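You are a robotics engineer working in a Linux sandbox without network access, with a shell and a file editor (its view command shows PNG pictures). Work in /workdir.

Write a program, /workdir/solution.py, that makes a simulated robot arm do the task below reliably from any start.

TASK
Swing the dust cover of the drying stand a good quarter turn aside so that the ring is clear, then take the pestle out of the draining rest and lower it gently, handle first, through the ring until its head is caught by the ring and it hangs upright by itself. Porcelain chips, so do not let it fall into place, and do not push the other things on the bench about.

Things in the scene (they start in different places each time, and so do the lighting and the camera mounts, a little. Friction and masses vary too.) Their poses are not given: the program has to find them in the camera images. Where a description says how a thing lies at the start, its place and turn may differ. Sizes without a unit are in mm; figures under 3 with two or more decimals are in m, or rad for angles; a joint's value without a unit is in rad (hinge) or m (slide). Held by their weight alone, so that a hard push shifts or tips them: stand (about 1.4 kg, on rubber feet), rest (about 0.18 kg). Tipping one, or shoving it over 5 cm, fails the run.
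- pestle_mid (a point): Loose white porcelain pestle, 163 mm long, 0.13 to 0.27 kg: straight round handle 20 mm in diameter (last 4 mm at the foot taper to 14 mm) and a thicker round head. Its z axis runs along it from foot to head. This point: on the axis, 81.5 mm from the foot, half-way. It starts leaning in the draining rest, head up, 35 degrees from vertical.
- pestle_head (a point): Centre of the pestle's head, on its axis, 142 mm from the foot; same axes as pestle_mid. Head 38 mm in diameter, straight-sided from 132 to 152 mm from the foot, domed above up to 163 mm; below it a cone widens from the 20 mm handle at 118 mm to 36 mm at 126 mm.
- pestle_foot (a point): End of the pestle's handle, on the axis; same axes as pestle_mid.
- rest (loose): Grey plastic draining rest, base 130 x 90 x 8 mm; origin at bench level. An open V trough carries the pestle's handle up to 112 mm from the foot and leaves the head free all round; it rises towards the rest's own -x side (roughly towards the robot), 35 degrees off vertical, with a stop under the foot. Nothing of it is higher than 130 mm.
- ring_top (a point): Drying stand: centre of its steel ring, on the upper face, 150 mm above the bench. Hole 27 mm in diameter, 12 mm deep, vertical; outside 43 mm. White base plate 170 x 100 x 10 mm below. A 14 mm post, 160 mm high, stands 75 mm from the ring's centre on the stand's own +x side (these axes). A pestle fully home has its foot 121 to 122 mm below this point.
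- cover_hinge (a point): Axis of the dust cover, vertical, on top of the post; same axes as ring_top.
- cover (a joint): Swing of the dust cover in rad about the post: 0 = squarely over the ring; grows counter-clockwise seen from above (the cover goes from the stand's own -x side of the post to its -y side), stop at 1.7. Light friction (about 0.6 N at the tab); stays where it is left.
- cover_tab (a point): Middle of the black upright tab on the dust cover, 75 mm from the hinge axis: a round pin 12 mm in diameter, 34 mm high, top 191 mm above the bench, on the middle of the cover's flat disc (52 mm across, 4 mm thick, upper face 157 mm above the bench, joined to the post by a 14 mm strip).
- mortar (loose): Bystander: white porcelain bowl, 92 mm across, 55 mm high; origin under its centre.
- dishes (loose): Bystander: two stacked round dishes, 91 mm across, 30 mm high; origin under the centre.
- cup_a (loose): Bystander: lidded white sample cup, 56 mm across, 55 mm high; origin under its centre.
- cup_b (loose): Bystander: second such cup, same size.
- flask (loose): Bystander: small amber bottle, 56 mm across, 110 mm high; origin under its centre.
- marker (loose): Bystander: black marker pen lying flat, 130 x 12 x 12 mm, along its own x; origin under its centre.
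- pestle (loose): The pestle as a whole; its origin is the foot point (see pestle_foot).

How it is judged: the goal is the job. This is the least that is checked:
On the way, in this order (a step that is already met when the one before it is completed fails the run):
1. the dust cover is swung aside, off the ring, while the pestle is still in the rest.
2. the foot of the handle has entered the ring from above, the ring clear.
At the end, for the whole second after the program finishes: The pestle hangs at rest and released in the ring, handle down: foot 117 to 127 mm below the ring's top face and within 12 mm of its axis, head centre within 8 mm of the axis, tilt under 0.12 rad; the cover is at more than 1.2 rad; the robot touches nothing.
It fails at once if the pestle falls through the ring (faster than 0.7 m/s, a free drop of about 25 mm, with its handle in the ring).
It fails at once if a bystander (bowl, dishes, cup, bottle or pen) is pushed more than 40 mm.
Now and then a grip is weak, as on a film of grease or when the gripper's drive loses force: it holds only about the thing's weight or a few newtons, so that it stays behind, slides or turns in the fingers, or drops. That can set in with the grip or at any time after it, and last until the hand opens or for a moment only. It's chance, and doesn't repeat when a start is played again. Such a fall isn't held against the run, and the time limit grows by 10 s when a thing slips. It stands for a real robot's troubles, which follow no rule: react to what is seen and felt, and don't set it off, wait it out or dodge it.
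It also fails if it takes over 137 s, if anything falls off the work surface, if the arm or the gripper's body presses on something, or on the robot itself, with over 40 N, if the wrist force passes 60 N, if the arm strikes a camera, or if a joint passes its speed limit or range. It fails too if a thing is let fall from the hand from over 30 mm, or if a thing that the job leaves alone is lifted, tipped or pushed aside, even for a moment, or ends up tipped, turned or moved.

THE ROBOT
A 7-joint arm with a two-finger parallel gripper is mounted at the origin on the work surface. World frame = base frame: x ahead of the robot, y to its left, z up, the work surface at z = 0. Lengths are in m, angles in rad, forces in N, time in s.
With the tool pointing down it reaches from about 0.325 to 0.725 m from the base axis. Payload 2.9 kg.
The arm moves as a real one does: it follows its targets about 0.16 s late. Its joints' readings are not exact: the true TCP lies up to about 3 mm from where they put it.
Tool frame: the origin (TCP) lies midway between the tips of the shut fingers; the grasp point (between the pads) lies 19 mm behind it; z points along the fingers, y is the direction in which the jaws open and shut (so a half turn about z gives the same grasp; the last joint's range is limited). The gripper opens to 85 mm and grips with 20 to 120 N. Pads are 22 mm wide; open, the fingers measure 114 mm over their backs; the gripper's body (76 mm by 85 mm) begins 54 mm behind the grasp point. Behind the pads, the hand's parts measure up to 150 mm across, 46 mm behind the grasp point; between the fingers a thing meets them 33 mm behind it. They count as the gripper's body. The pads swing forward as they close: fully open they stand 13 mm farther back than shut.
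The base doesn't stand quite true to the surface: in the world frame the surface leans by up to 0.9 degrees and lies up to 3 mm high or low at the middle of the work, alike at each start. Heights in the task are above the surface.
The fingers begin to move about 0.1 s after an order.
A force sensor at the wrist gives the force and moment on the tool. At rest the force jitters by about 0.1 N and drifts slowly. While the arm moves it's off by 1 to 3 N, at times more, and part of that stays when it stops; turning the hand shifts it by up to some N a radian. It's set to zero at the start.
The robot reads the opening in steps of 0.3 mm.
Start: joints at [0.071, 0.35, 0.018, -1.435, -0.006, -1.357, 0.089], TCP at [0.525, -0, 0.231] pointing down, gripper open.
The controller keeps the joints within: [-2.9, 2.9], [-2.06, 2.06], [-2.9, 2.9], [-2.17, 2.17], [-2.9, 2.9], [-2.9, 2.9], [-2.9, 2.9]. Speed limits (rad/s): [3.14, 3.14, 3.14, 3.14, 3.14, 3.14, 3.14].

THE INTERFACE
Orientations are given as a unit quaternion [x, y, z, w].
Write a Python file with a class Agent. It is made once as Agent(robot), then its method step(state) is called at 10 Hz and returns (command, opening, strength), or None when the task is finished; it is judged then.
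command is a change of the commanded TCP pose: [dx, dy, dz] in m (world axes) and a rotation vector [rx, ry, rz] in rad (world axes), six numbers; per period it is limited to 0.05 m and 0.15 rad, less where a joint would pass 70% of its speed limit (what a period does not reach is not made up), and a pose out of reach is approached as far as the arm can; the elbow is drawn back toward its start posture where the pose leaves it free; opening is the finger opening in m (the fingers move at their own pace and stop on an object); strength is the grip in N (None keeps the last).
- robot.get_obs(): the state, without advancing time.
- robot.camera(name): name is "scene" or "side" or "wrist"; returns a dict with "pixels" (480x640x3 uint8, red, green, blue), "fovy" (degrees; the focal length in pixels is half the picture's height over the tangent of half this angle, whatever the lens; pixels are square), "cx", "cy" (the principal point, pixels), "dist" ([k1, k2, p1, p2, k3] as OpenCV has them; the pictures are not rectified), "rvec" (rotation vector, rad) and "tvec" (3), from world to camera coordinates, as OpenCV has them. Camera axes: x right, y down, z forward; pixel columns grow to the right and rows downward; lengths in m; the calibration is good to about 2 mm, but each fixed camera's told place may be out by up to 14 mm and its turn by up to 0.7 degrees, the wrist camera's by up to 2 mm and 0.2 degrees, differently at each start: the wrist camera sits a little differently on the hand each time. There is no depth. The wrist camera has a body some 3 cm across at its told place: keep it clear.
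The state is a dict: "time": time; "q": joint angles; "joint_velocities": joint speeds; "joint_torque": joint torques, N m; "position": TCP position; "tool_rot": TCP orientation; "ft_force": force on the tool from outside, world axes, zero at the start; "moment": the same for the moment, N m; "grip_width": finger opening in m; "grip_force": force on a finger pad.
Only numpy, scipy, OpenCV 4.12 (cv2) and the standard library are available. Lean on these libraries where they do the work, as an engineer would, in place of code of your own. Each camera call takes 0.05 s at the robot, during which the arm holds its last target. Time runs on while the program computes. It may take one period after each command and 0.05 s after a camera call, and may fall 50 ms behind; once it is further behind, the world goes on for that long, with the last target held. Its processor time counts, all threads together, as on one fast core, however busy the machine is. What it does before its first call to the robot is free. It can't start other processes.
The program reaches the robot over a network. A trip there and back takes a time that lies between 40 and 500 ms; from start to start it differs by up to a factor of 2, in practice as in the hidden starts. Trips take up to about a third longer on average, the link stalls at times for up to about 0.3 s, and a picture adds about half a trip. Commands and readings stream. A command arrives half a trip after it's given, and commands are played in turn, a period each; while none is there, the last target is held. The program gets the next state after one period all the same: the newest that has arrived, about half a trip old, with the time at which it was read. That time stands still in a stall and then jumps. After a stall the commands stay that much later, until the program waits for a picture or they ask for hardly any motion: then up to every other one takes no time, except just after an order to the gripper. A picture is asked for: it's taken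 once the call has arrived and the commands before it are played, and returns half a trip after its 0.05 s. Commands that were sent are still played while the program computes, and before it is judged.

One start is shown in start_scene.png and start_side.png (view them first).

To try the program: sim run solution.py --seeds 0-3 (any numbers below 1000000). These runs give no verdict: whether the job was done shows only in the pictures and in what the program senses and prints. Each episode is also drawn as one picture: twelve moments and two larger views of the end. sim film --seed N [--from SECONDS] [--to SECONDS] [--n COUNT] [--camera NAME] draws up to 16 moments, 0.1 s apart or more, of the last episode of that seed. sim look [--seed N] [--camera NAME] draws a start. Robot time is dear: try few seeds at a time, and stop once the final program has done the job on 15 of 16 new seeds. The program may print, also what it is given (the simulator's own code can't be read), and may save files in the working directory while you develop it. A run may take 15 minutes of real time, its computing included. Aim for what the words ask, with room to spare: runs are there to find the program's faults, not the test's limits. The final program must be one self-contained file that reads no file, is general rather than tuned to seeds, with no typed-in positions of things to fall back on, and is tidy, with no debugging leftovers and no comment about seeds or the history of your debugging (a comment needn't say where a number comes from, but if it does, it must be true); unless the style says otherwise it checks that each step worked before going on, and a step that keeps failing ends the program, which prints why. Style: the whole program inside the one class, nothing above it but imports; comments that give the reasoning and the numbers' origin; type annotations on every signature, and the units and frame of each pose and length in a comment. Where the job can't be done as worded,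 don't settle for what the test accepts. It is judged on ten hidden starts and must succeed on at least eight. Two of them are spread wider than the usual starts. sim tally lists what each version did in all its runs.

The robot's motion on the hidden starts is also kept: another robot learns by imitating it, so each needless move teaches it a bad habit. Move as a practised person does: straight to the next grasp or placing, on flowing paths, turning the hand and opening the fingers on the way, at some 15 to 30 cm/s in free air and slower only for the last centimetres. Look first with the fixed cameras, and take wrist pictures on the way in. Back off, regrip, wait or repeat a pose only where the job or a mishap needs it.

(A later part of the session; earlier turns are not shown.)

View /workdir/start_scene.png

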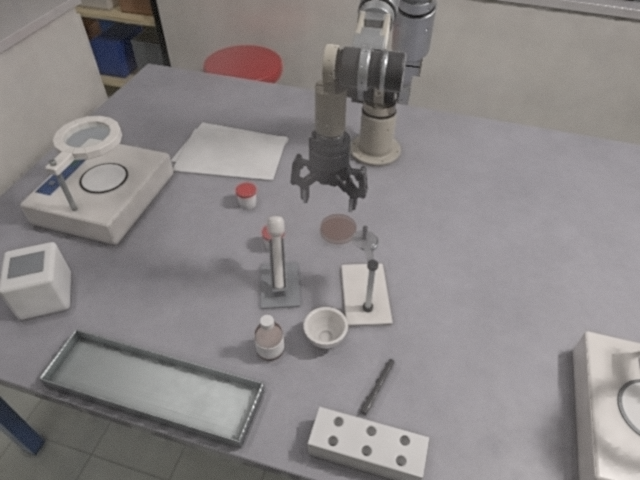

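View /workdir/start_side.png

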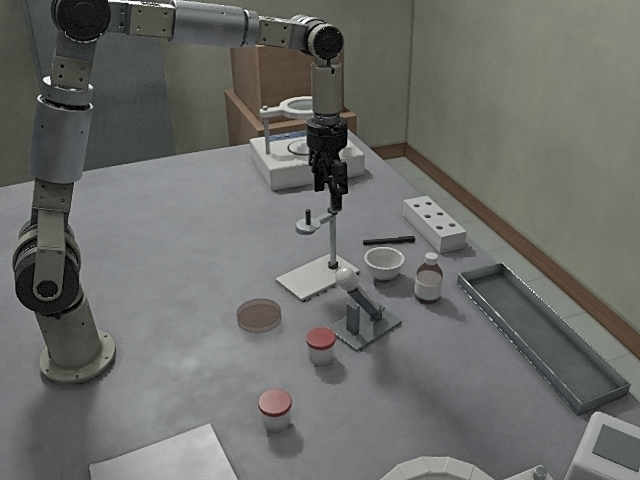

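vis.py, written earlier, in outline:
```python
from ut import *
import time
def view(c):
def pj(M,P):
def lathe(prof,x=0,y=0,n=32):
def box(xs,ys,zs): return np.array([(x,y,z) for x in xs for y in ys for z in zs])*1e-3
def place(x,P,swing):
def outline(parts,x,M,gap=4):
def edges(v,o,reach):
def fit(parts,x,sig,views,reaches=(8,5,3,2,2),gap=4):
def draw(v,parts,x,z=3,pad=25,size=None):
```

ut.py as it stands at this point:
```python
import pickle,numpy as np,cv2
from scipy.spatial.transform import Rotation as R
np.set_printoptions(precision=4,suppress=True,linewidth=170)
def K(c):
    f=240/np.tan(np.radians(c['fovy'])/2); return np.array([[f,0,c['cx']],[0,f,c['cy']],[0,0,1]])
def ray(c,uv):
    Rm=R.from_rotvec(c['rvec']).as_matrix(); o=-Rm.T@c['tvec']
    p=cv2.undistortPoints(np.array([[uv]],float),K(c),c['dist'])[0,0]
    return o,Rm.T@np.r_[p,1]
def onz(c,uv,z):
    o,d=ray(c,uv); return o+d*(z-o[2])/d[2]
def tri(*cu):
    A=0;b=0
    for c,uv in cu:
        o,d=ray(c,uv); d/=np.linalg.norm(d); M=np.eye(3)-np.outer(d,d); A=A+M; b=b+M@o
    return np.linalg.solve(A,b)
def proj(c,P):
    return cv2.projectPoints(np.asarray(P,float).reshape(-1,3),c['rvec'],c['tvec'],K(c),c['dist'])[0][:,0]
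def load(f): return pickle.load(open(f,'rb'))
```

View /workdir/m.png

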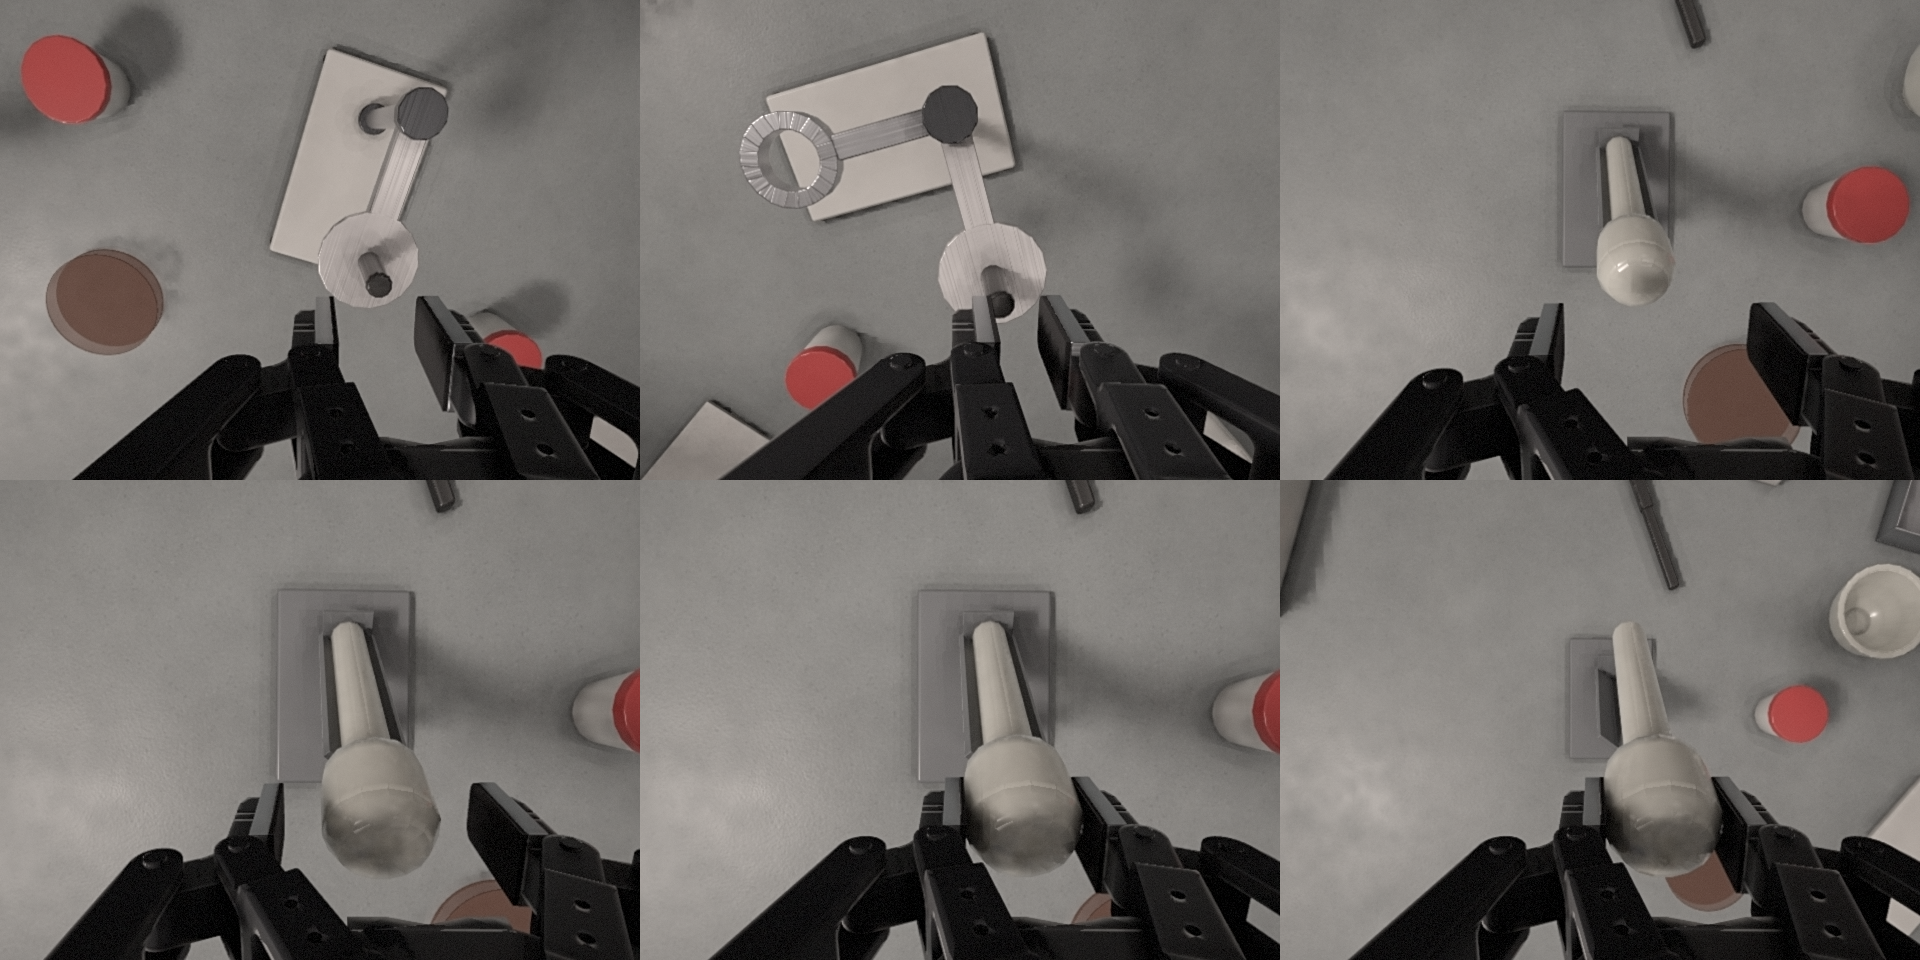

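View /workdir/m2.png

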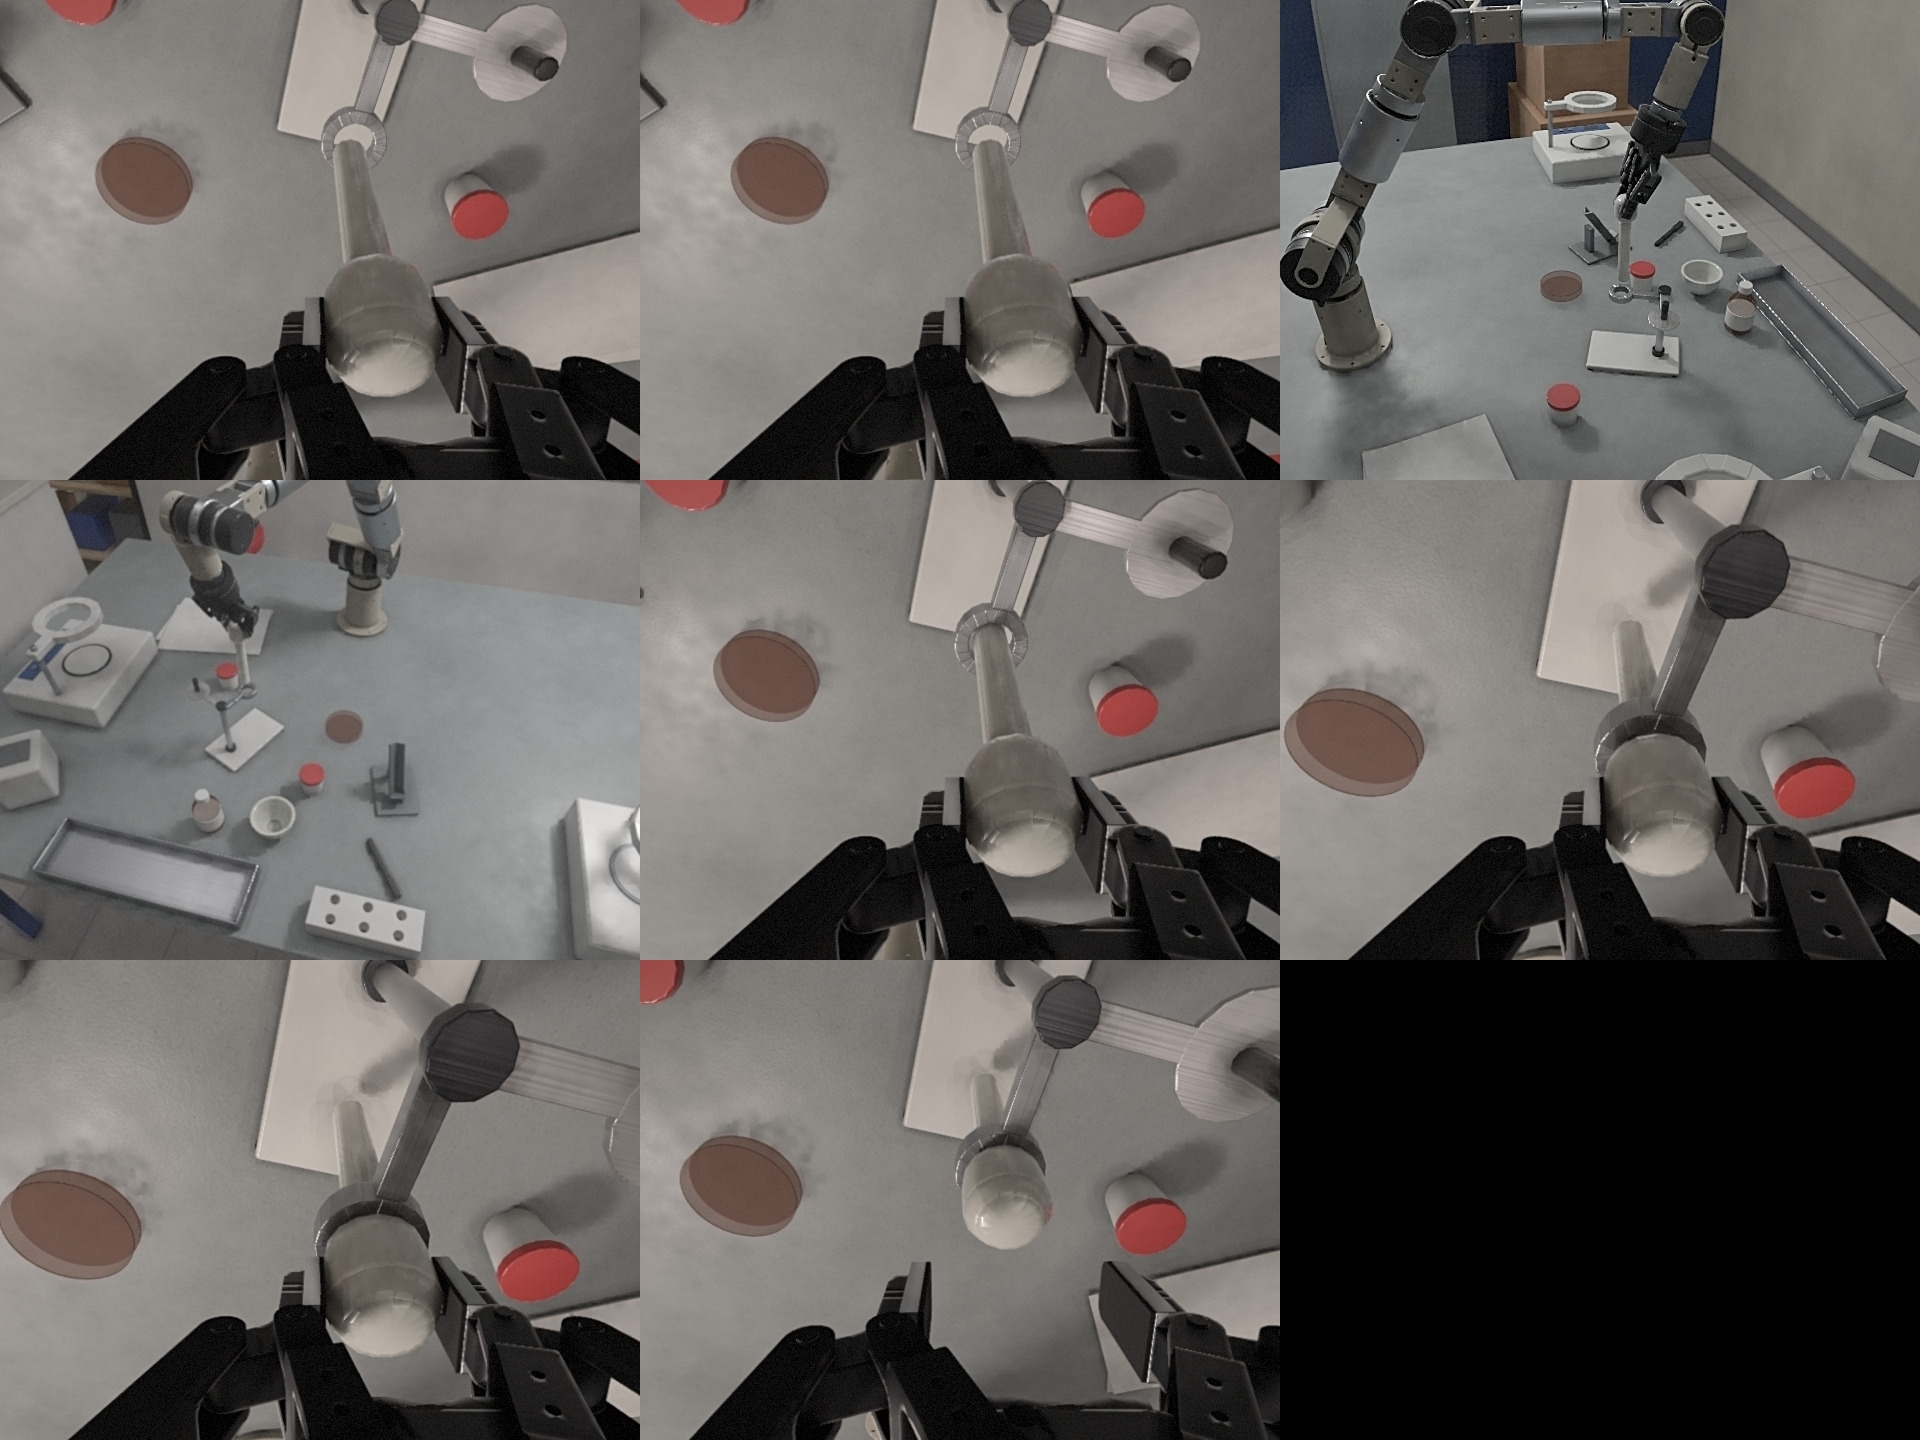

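```bash
cd /workdir; cat > t2.py <<'E'
from vis import *
from scipy import ndimage
stand=[(lathe([(5.9,7),(5.9,41)]),-1,1,1),(lathe([(11.6,2),(11.6,12)],75),-1,1,0),(lathe([(25.7,3),(25.7,7)]),0,1,1),(box((20,70),(-7,7),(3,7)),0,.5,1),
(lathe([(7,-130),(7,5)],75),0,.3,0),(lathe([(11,-140),(11,-132)],75),-1,1,0),(box((-55,115),(-50,50),(-140,)),1,1,0)]
head=[(10,-24),(18,-16),(19,-10),(19,10),(16,16),(9,20),(0,21)]
L=R.from_euler('y',-35,degrees=True)
tro=np.array([(x,y,z) for x,y in [(-18,0),(0,17),(0,-17)] for z in (-142,-30)])*1e-3
rest=[(L.apply(lathe(head)),0,1,0),(L.apply(lathe([(7,-142),(10,-138),(10,-24)])),1,1,0),(L.apply(tro),-1,1,0),(box((16,28),(-12,12),(-135,-75)),-1,1,0),(box((-13.5,116.5),(-45,45),(-135,)),0,1,0)]
if __name__=='__main__':
    ims=[]
    for i,n,x in [(0,'scene',[.525,.172,.143,.27]),(0,'side',[.525,.172,.143,.27]),(0,'wrist',[.525,.172,.143,.27]),(2,'side',None),(5,'scene',None),(5,'wrist',None)]:
        d=load(f'data/s{i}.pkl');v=view(d[n])
        if x is None: x={2:[*onz(d['side'],(408,369),.143),0],5:[*onz(d['scene'],(391,226),.143),-.55]}[i]
        x,o,e,w=fit(rest,np.r_[x,0,0,0],[.02,.02,.002,.2,.003,.003,.01],[v],(10,8,6,4,3,2,2),2);print(x)
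        ims.append(draw(v,rest,x,size=640))
    mosaic(ims,3)
E
python3 t2.py
```

View /workdir/m.png

```text
[ 0.5144  0.1743  0.1429  0.2984  0.0001 -0.0008  0.    ]
[ 0.518   0.1665  0.1434  0.1852  0.0013 -0.0002  0.    ]
[ 0.5242  0.1776  0.1386  0.2629 -0.0012  0.0012  0.    ]
[ 0.5056 -0.3658  0.1413 -0.0499  0.0001  0.0013  0.    ]
[ 0.427   0.1629  0.1434 -0.5749 -0.0002  0.0009  0.    ]
[ 0.4224  0.1614  0.1431 -0.4973  0.0008 -0.0046  0.    ]
```

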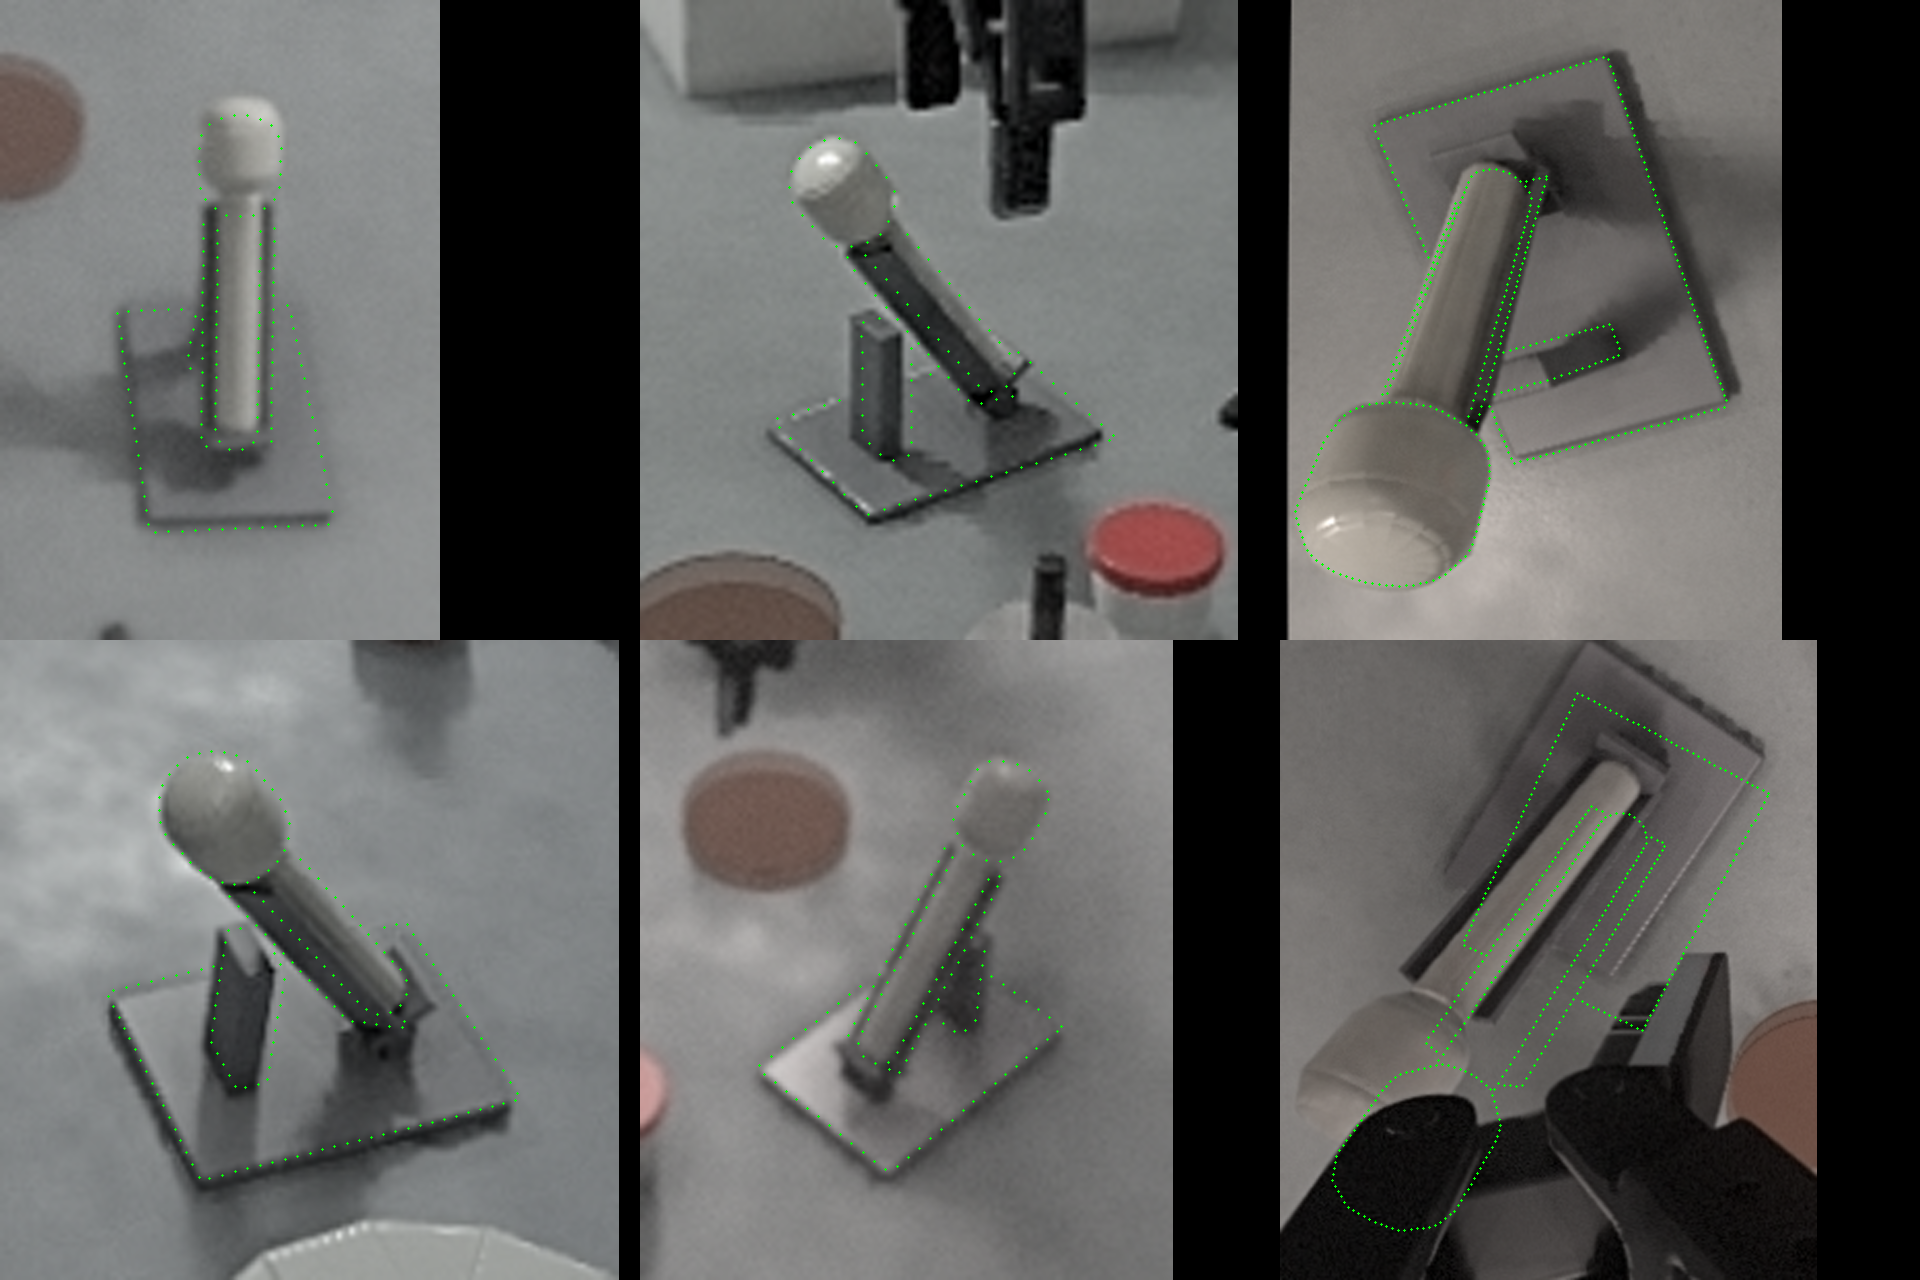

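```bash
cd /workdir; cat > per.py <<'E'
from typing import Any, Generator, Sequence
import cv2
import numpy as np
from scipy.ndimage import maximum_filter
from scipy.spatial.transform import Rotation

class Agent:
    HINGE = np.array([0.075, 0.0, 0.0])
    def __init__(self, robot):
        self.robot = robot
        cv2.setNumThreads(1)
        lathe, box = self.lathe, self.box
        tab = (lathe([(5.8, 7), (5.8, 41)]), -1, 1.0, True)
        cap = (lathe([(11.6, 2), (11.6, 12)], 75), -1, 1.0, False)
        disc = (lathe([(25.7, 3), (25.7, 7)]), 0, 1.0, True)
        strip = (box((20, 70), (-7, 7), (3, 7)), 0, 0.5, True)
        post = (lathe([(7, -130), (7, 5)], 75), 0, 0.3, False)
        collar = (lathe([(11.5, -140), (11.5, -132)], 75), -1, 1.0, False)
        plate = (box((-54.7, 114.7), (-49.7, 49.7), (-140,)), 1, 1.0, False)
        hole = (lathe([(13.5, 0)]), 0, 1.0, False)
        ring = (lathe([(21.5, 0), (21.5, -12)]), 0, 1.0, False)
        arm = (box((20, 70), (-6, 6), (0, -10)), 0, 0.5, False)
        self.shut_stand = [tab, cap, disc, strip, post, collar, plate]
        self.open_stand = [tab, cap, disc, strip, hole, ring, arm, post, collar, plate]
        head = lathe([(10, -24), (17.9, -16), (18.8, -10), (18.8, 10), (16, 16), (9, 20), (0, 21)])
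        handle = lathe([(7, -142), (9.9, -138), (9.9, -24)])
        self.pestle_shape = [(head, 0, 1.0, False), (handle, 0, 1.0, False)]
        lean = Rotation.from_euler('y', -35, degrees=True)
        trough = np.array([(x, y, z) for x, y in ((-18, 0), (0, 17), (0, -17)) for z in (-142, -30)]) * 1e-3
        self.rest_shape = [(lean.apply(head), 0, 1.0, False), (lean.apply(handle), 1, 1.0, False),
                           (lean.apply(trough), -1, 1.0, False),
                           (box((11, 23), (-10, 10), (-136, -76)), -1, 1.0, False),
                           (box((-16, 114), (-45, 45), (-136,)), 0, 1.0, False)]

    @staticmethod
    def lathe(profile, x=0.0):
        a = np.linspace(0, 2 * np.pi, 32, endpoint=False)
        return np.vstack([np.c_[x + r * np.cos(a), r * np.sin(a), 0 * a + z] for r, z in profile]) * 1e-3

    @staticmethod
    def box(xs, ys, zs):
        return np.array([(x, y, z) for x in xs for y in ys for z in zs]) * 1e-3

    @staticmethod
    def frame(pose):
        matrix = np.eye(4)
        matrix[:3, :3] = Rotation.from_euler('ZXY', pose[3:6]).as_matrix()
        matrix[:3, 3] = pose[:3]
        return matrix

    @staticmethod
    def project(matrix, points):
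        h = points @ matrix[:, :3].T + matrix[:, 3]
        return h[..., :2] / h[..., 2:]

    def swung(self, points, angle):
        c, s = np.cos(angle), np.sin(angle)
        return (points - self.HINGE) @ np.array([[c, s, 0], [-s, c, 0], [0, 0, 1]]) + self.HINGE

    def make_view(self, shot):
        f = 240 / np.tan(np.radians(shot['fovy']) / 2)
        lens = np.array([[f, 0, shot['cx']], [0, f, shot['cy']], [0, 0, 1]])
        maps = cv2.initUndistortRectifyMap(lens, np.asarray(shot['dist']), None, lens, (640, 480), cv2.CV_32FC1)
        grey = cv2.cvtColor(shot['pixels'].astype(np.float32), cv2.COLOR_RGB2GRAY)
        grey = cv2.GaussianBlur(cv2.remap(grey, *maps, cv2.INTER_LINEAR, borderMode=cv2.BORDER_REPLICATE), (0, 0), 0.8)
        gx, gy = (cv2.Sobel(grey, cv2.CV_32F, *d, scale=1 / 8) for d in ((1, 0), (0, 1)))
        norm = np.sqrt(gx * gx + gy * gy + 2.0 ** 2)
        gx, gy = gx / norm, gy / norm
        extr = np.c_[cv2.Rodrigues(np.asarray(shot['rvec']))[0], shot['tvec']]
        return {'grey': grey, 'field': cv2.merge([gx * gx - gy * gy, 2 * gx * gy, gx, gy]), 'matrix': lens @ extr,
                'free': np.ones(grey.shape, np.float32)}

    def outline(self, shape, pose, matrix, gap):
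        to_image = matrix @ self.frame(pose)
        rows, hulls = [], []
        for corners, polarity, weight, swings in shape:
            if swings:
                corners = self.swung(corners, pose[6])
            uv = self.project(to_image, corners)
            i = cv2.convexHull(uv.astype(np.float32), returnPoints=False)[:, 0]
            k = np.roll(i, -1)
            side = uv[k] - uv[i]
            length = np.hypot(*side.T) + 1e-9
            normal = side[:, ::-1] * (1, -1) / length[:, None]
            ends = np.cumsum(length)
            s = np.arange(gap / 2, ends[-1], gap)
            j = np.searchsorted(ends, s)
            u = ((ends[j] - s) / length[j])[:, None]
            points = corners[i[j]] * u + corners[k[j]] * (1 - u)
            pixels = self.project(to_image, points)
            seen = np.ones(len(s), bool)
            for n, d in hulls:
                seen &= (pixels @ n.T - d).max(axis=1) > 1.0
            hulls.append((normal, (normal * uv[i]).sum(axis=1)))
            rows.append(np.hstack([points, pixels, normal[j], np.tile((polarity, weight, swings), (len(s), 1))])[seen])
        return np.vstack(rows)

    def match(self, shape, pose, shifts, matrix, field, gap):
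        o = self.outline(shape, pose, matrix, gap)
        nx, ny, polarity, weight = o[:, 5:9].T
        want = np.c_[nx * nx - ny * ny, 2 * nx * ny, -polarity * nx, -polarity * ny] * (weight / (1 + abs(polarity)))[:, None]
        to_image = matrix @ self.frame(pose)
        h = (o[:, :3] @ to_image[:, :3].T + to_image[:, 3]).T.astype(np.float32)
        d = (matrix[:, :3] @ shifts.T).astype(np.float32)
        u, v, w = (d[k][:, None] + h[k] for k in range(3))
        got = cv2.remap(field, u / w, v / w, cv2.INTER_NEAREST)
        return got.reshape(len(shifts), -1) @ want.ravel().astype(np.float32) / weight.sum()

    def fit(self, shape, guess, sigma, view, reaches, gap=4, centre=None):
        pose, stiff = guess.copy(), np.asarray(sigma, float) ** -2
        centre = guess if centre is None else centre
        for reach in reaches:
            o = self.outline(shape, pose, view['matrix'], gap)
            points, pixels, normal, polarity = o[:, :3], o[:, 3:5], o[:, 5:7], o[:, 7:8]
            t = np.arange(-reach - 1, reach + 1.1, 0.5)
            across = pixels[:, None] + t[:, None] * normal[:, None]
            profile = sum(cv2.remap(view['grey'], (across + k * normal[:, None, ::-1] * (1, -1)).astype(np.float32), None,
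                                    cv2.INTER_LINEAR, borderMode=cv2.BORDER_REPLICATE) for k in (-gap / 3, 0, gap / 3)) / 3
            drop = profile[:, :-2] - profile[:, 2:]
            drop = np.where(polarity == 0, abs(drop), np.maximum(drop * polarity, 0))
            a, b, c, t = drop[:, :-2], drop[:, 1:-1], drop[:, 2:], t[2:-2]
            merit = ((b >= a) & (b > c)) * np.sqrt(b) * np.exp(-0.5 * (t / reach) ** 2)
            best = np.arange(len(o)), merit.argmax(axis=1)
            a, b, c, found = a[best], b[best], c[best], merit[best] > 0
            offset = found * (t[best[1]] + 0.25 * (a - c) / np.minimum(a - 2 * b + c, -1e-6))
            free = cv2.remap(view['free'], pixels[:, None].astype(np.float32), None, cv2.INTER_NEAREST)[:, 0]
            weight = o[:, 8] * found * free * b ** 2 / (b ** 2 + 3.0 ** 2)
            moved = [self.project(view['matrix'] @ self.frame(pose + d), points) for d in np.eye(7)[:6] * 1e-5]
            moved.append(self.project(view['matrix'] @ self.frame(pose), np.where(o[:, 9:] > 0, self.swung(points, 1e-5), points)))
            jac = ((np.array(moved) - pixels) * normal).sum(axis=2).T / 1e-5
            change = np.zeros(7)
            for _ in range(6):
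                w = weight / (1 + ((offset - jac @ change) / (reach / 4)) ** 2)
                change = np.linalg.solve((jac.T * w) @ jac + np.diag(stiff), (jac.T * w) @ offset + stiff * (centre - pose))
            pose += change
        return pose, float(self.match(shape, pose, np.zeros((1, 3)), view['matrix'], view['field'], gap)[0])

    def survey(self, shape, template, yaws, views, keep=4):
        step = 0.0125
        xs, ys = np.arange(0.25, 0.75, step), np.arange(-0.5, 0.5, step)
        grid = np.stack(np.meshgrid(xs, ys, [template[2]], indexing='ij'), -1)[:, :, 0]
        scores = np.zeros((len(views), len(yaws), len(xs), len(ys)), np.float32)
        for score, view in zip(scores, views):
            field = cv2.GaussianBlur(view['field'], (0, 0), 2.0)
            for cols in np.array_split(np.arange(len(ys)), 3):
                tile = grid[:, cols].reshape(-1, 3)
                middle = tile.mean(axis=0)
                for k, yaw in enumerate(yaws):
                    score[k][:, cols] = self.match(shape, np.r_[middle, yaw, template[4:]], tile - middle, view['matrix'], field, 8).reshape(len(xs), -1)
        near = maximum_filter(scores, (1, 3, 5, 5))
        total = scores[0] + near[1]
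        found = []
        for _ in range(keep):
            k, i, j = np.unravel_index(total.argmax(), total.shape)
            total[max(k - 2, 0):k + 3, max(i - 3, 0):i + 4, max(j - 3, 0):j + 4] = -1
            window = np.zeros(total.shape, bool)
            window[max(k - 1, 0):k + 2, max(i - 2, 0):i + 3, max(j - 2, 0):j + 3] = True
            fits = []
            for score, view in zip(scores, views):
                a, b, c = np.unravel_index(np.where(window, score, -1).argmax(), total.shape)
                fits.append(self.fit(shape, np.r_[grid[b, c], yaws[a], template[4:]], (.02, .02, .001, .2, .002, .002, .1), view, (5, 3, 2), 3))
            found.append(fits)
        return sorted(found, key=lambda f: -sum(q for _, q in f))
E
cat > t3.py <<'E'
from per import *
from ut import load
import time,vis
A=Agent(None)
def draw(v,shape,x,size=320,pad=20):
    o=A.outline(shape,x,v['matrix'],3);lo=np.maximum(o[:,3:5].min(0)-pad,0).astype(int);hi=np.minimum(o[:,3:5].max(0)+pad,[640,480]).astype(int)
    z=size/max(hi-lo)
    im=cv2.cvtColor(np.clip(cv2.resize(v['grey'][lo[1]:hi[1],lo[0]:hi[0]],None,fx=z,fy=z,interpolation=cv2.INTER_CUBIC),0,255).astype(np.uint8),cv2.COLOR_GRAY2BGR)
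    for p in o[:,3:5]: cv2.circle(im,tuple(np.round((p-lo+.5)*z-.5).astype(int).tolist()),1 if size>400 else 0,(0,255,0),-1)
    c=np.zeros((size,size,3),np.uint8);im=im[:size,:size];c[:im.shape[0],:im.shape[1]]=im;return c
if __name__=='__main__':
  ims=[]
  for i in range(16):
    d=load(f'data/s{i}.pkl');t=time.process_time();V=[A.make_view(d[n]) for n in ('scene','side')]
    for shape,z in ((A.shut_stand,.15),(A.rest_shape,.144)):
        f=A.survey(shape,np.array([0,0,z,0,0,0,0]),np.radians(np.arange(-80,81,10)),V)
        print(i,f[0][0][0][[0,1,3,6]],(f[0][1][0]-f[0][0][0])[[0,1,3,6]],[(round(a[1],2),round(b[1],2)) for a,b in f],'%.2f'%(time.process_time()-t))
        ims+=[draw(v,shape,x,240) for v,(x,q) in zip(V,f[0])]
  vis.mosaic(ims,8)
E
OPENBLAS_NUM_THREADS=1 python3 t3.py
```

View /workdir/m.png

```text
0 [ 0.4763 -0.1676 -0.4387  0.0832] [ 0.0044 -0.011  -0.0166 -0.0449] [(0.8, 0.82), (0.66, 0.82), (0.14, 0.28), (0.17, 0.23)] 0.19
0 [0.5061 0.1732 0.296  0.    ] [ 0.0126 -0.0068 -0.0985  0.    ] [(0.64, 0.58), (0.63, 0.58), (0.28, 0.45), (0.19, 0.32)] 0.32
1 [0.4316 0.3053 0.4101 0.229 ] [-0.0102 -0.0198 -0.0173  0.0335] [(0.8, 0.83), (0.79, 0.83), (0.58, 0.83), (0.33, 0.64)] 0.17
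1 [ 0.4809 -0.107  -0.2279  0.    ] [-0.0177 -0.0226 -0.0301  0.    ] [(0.75, 0.57), (0.74, 0.26), (0.24, 0.57), (0.3, 0.35)] 0.29
2 [0.5392 0.2085 0.0858 0.191 ] [-0.0054 -0.0162 -0.0054 -0.0416] [(0.81, 0.76), (0.67, 0.76), (0.27, 0.76), (0.2, 0.3)] 0.16
2 [ 0.5161 -0.3569 -0.0426  0.    ] [-0.0122 -0.0151  0.0563  0.    ] [(0.69, 0.52), (0.68, 0.53), (0.23, 0.33), (0.2, 0.33)] 0.29
3 [ 0.4182 -0.3308 -0.3454  0.2241] [-0.0022 -0.0175 -0.0248 -0.0276] [(0.79, 0.88), (0.67, 0.75), (0.26, 0.75), (0.23, 0.25)] 0.16
3 [ 0.5192  0.2511 -0.4112  0.    ] [ 0.0143  0.0065 -0.0199  0.    ] [(0.71, 0.49), (0.71, 0.48), (0.54, 0.48), (0.16, 0.43)] 0.28
4 [ 0.4049  0.2851 -0.1894 -0.0754] [0.0001 0.0225 0.023  0.2446] [(0.64, 0.84), (0.24, 0.85), (0.25, 0.35), (0.11, 0.26)] 0.15
4 [ 0.5124 -0.2377 -0.8159  0.    ] [-0.0055  0.011  -0.0441  0.    ] [(0.48, 0.49), (0.27, 0.55), (0.22, 0.29), (0.26, 0.15)] 0.27
5 [ 0.5479 -0.1596 -0.3701  0.0544] [-0.0008 -0.0094 -0.0113  0.1549] [(0.67, 0.79), (0.52, 0.42), (0.27, 0.23), (0.13, 0.17)] 0.15
5 [ 0.4301  0.1629 -0.5896  0.    ] [ 0.0085 -0.0035 -0.0645  0.    ] [(0.7, 0.54), (0.69, 0.51), (0.56, 0.53), (0.27, 0.3)] 0.27
6 [ 0.3998 -0.207  -0.1078 -0.0491] [-0.0089  0.0068 -0.0095  0.0873] [(0.68, 0.61), (0.78, 0.42), (0.2, 0.15), (0.1, 0.24)] 0.15
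6 [0.4633 0.3137 0.0035 0.    ] [-0.0004  0.0215 -0.1824  0.    ] [(0.66, 0.38), (0.65, 0.39), (0.71, 0.19), (0.3, 0.38)] 0.26
7 [ 0.4998  0.3478 -0.2564  0.1619] [ 0.0023  0.0019  0.0205 -0.0849] [(0.86, 0.83), (0.64, 0.82), (0.63, 0.82), (0.25, 0.83)] 0.15
7 [ 0.4784 -0.2021  0.5728  0.    ] [ 0.0042 -0.0003 -0.0014  0.    ] [(0.74, 0.67), (0.73, 0.48), (0.46, 0.27), (0.29, 0.18)] 0.26
8 [ 0.4703 -0.1774  0.2557  0.0651] [-0.0242 -0.0223 -0.0009  0.0027] [(0.82, 0.84), (0.27, 0.84), (0.09, 0.84), (0.16, 0.23)] 0.16
8 [ 0.4757  0.2157 -0.2649  0.    ] [-0.0218 -0.0192 -0.0359  0.    ] [(0.69, 0.68), (0.68, 0.67), (0.45, 0.68), (0.3, 0.65)] 0.29
9 [ 0.4425  0.3146  0.2518 -0.0301] [-0.0065  0.0002  0.0034  0.2891] [(0.65, 0.82), (0.53, 0.83), (0.65, 0.59), (0.19, 0.15)] 0.15
9 [ 0.4515 -0.3431  0.4062  0.    ] [-0.0151 -0.0155  0.0533  0.    ] [(0.69, 0.54), (0.25, 0.54), (0.3, 0.33), (0.27, 0.2)] 0.28
10 [ 0.5481 -0.2672 -0.3201  0.256 ] [-0.0124 -0.0042  0.0023 -0.0031] [(0.78, 0.81), (0.68, 0.81), (0.17, 0.22), (0.17, 0.12)] 0.17
10 [0.4339 0.2345 0.0593 0.    ] [-0.0031  0.0192 -0.1679  0.    ] [(0.71, 0.49), (0.72, 0.38), (0.14, 0.48), (0.44, 0.14)] 0.29
11 [ 0.5536 -0.1967 -0.4126  0.1022] [ 0.0075  0.0116  0.0069 -0.0462] [(0.88, 0.85), (0.65, 0.83), (0.22, 0.13), (0.17, 0.17)] 0.16
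11 [ 0.416   0.3406 -0.5596  0.    ] [0.0046 0.0275 0.0139 0.    ] [(0.61, 0.48), (0.22, 0.46), (0.21, 0.46), (0.22, 0.24)] 0.29
12 [ 0.5625  0.3    -0.2887  0.082 ] [-0.0302  0.0061  0.0147 -0.104 ] [(0.89, 0.7), (0.24, 0.74), (0.28, 0.7), (0.25, 0.44)] 0.15
12 [ 0.4654 -0.1215 -0.1678  0.    ] [-0.0216  0.0004  0.0125  0.    ] [(0.66, 0.61), (0.61, 0.61), (0.6, 0.61), (0.36, 0.6)] 0.27
13 [ 0.5107  0.3035 -0.221   0.148 ] [-0.0035  0.0016 -0.0122 -0.0944] [(0.83, 0.8), (0.66, 0.8), (0.28, 0.34), (0.12, 0.21)] 0.15
13 [ 0.4185 -0.1537 -0.2048  0.    ] [-0.0143 -0.007  -0.0412  0.    ] [(0.64, 0.59), (0.63, 0.52), (0.26, 0.46), (0.31, 0.34)] 0.27
14 [0.5544 0.196  0.3338 0.233 ] [-0.0097 -0.0236  0.0206 -0.0556] [(0.8, 0.68), (0.64, 0.69), (0.62, 0.69), (0.14, 0.69)] 0.16
14 [ 0.558  -0.2219  0.6832  0.    ] [-0.0186 -0.027  -0.0132  0.    ] [(0.69, 0.55), (0.46, 0.55), (0.39, 0.55), (0.35, 0.5)] 0.28
15 [ 0.492  -0.2963 -0.4147 -0.0175] [-0.0153 -0.0193 -0.0064 -0.0357] [(0.63, 0.66), (0.16, 0.78), (0.44, 0.33), (0.13, 0.22)] 0.16
15 [0.4519 0.2945 0.3293 0.    ] [-0.0037 -0.0073 -0.0334  0.    ] [(0.64, 0.62), (0.65, 0.6), (0.11, 0.62), (0.27, 0.41)] 0.28
```

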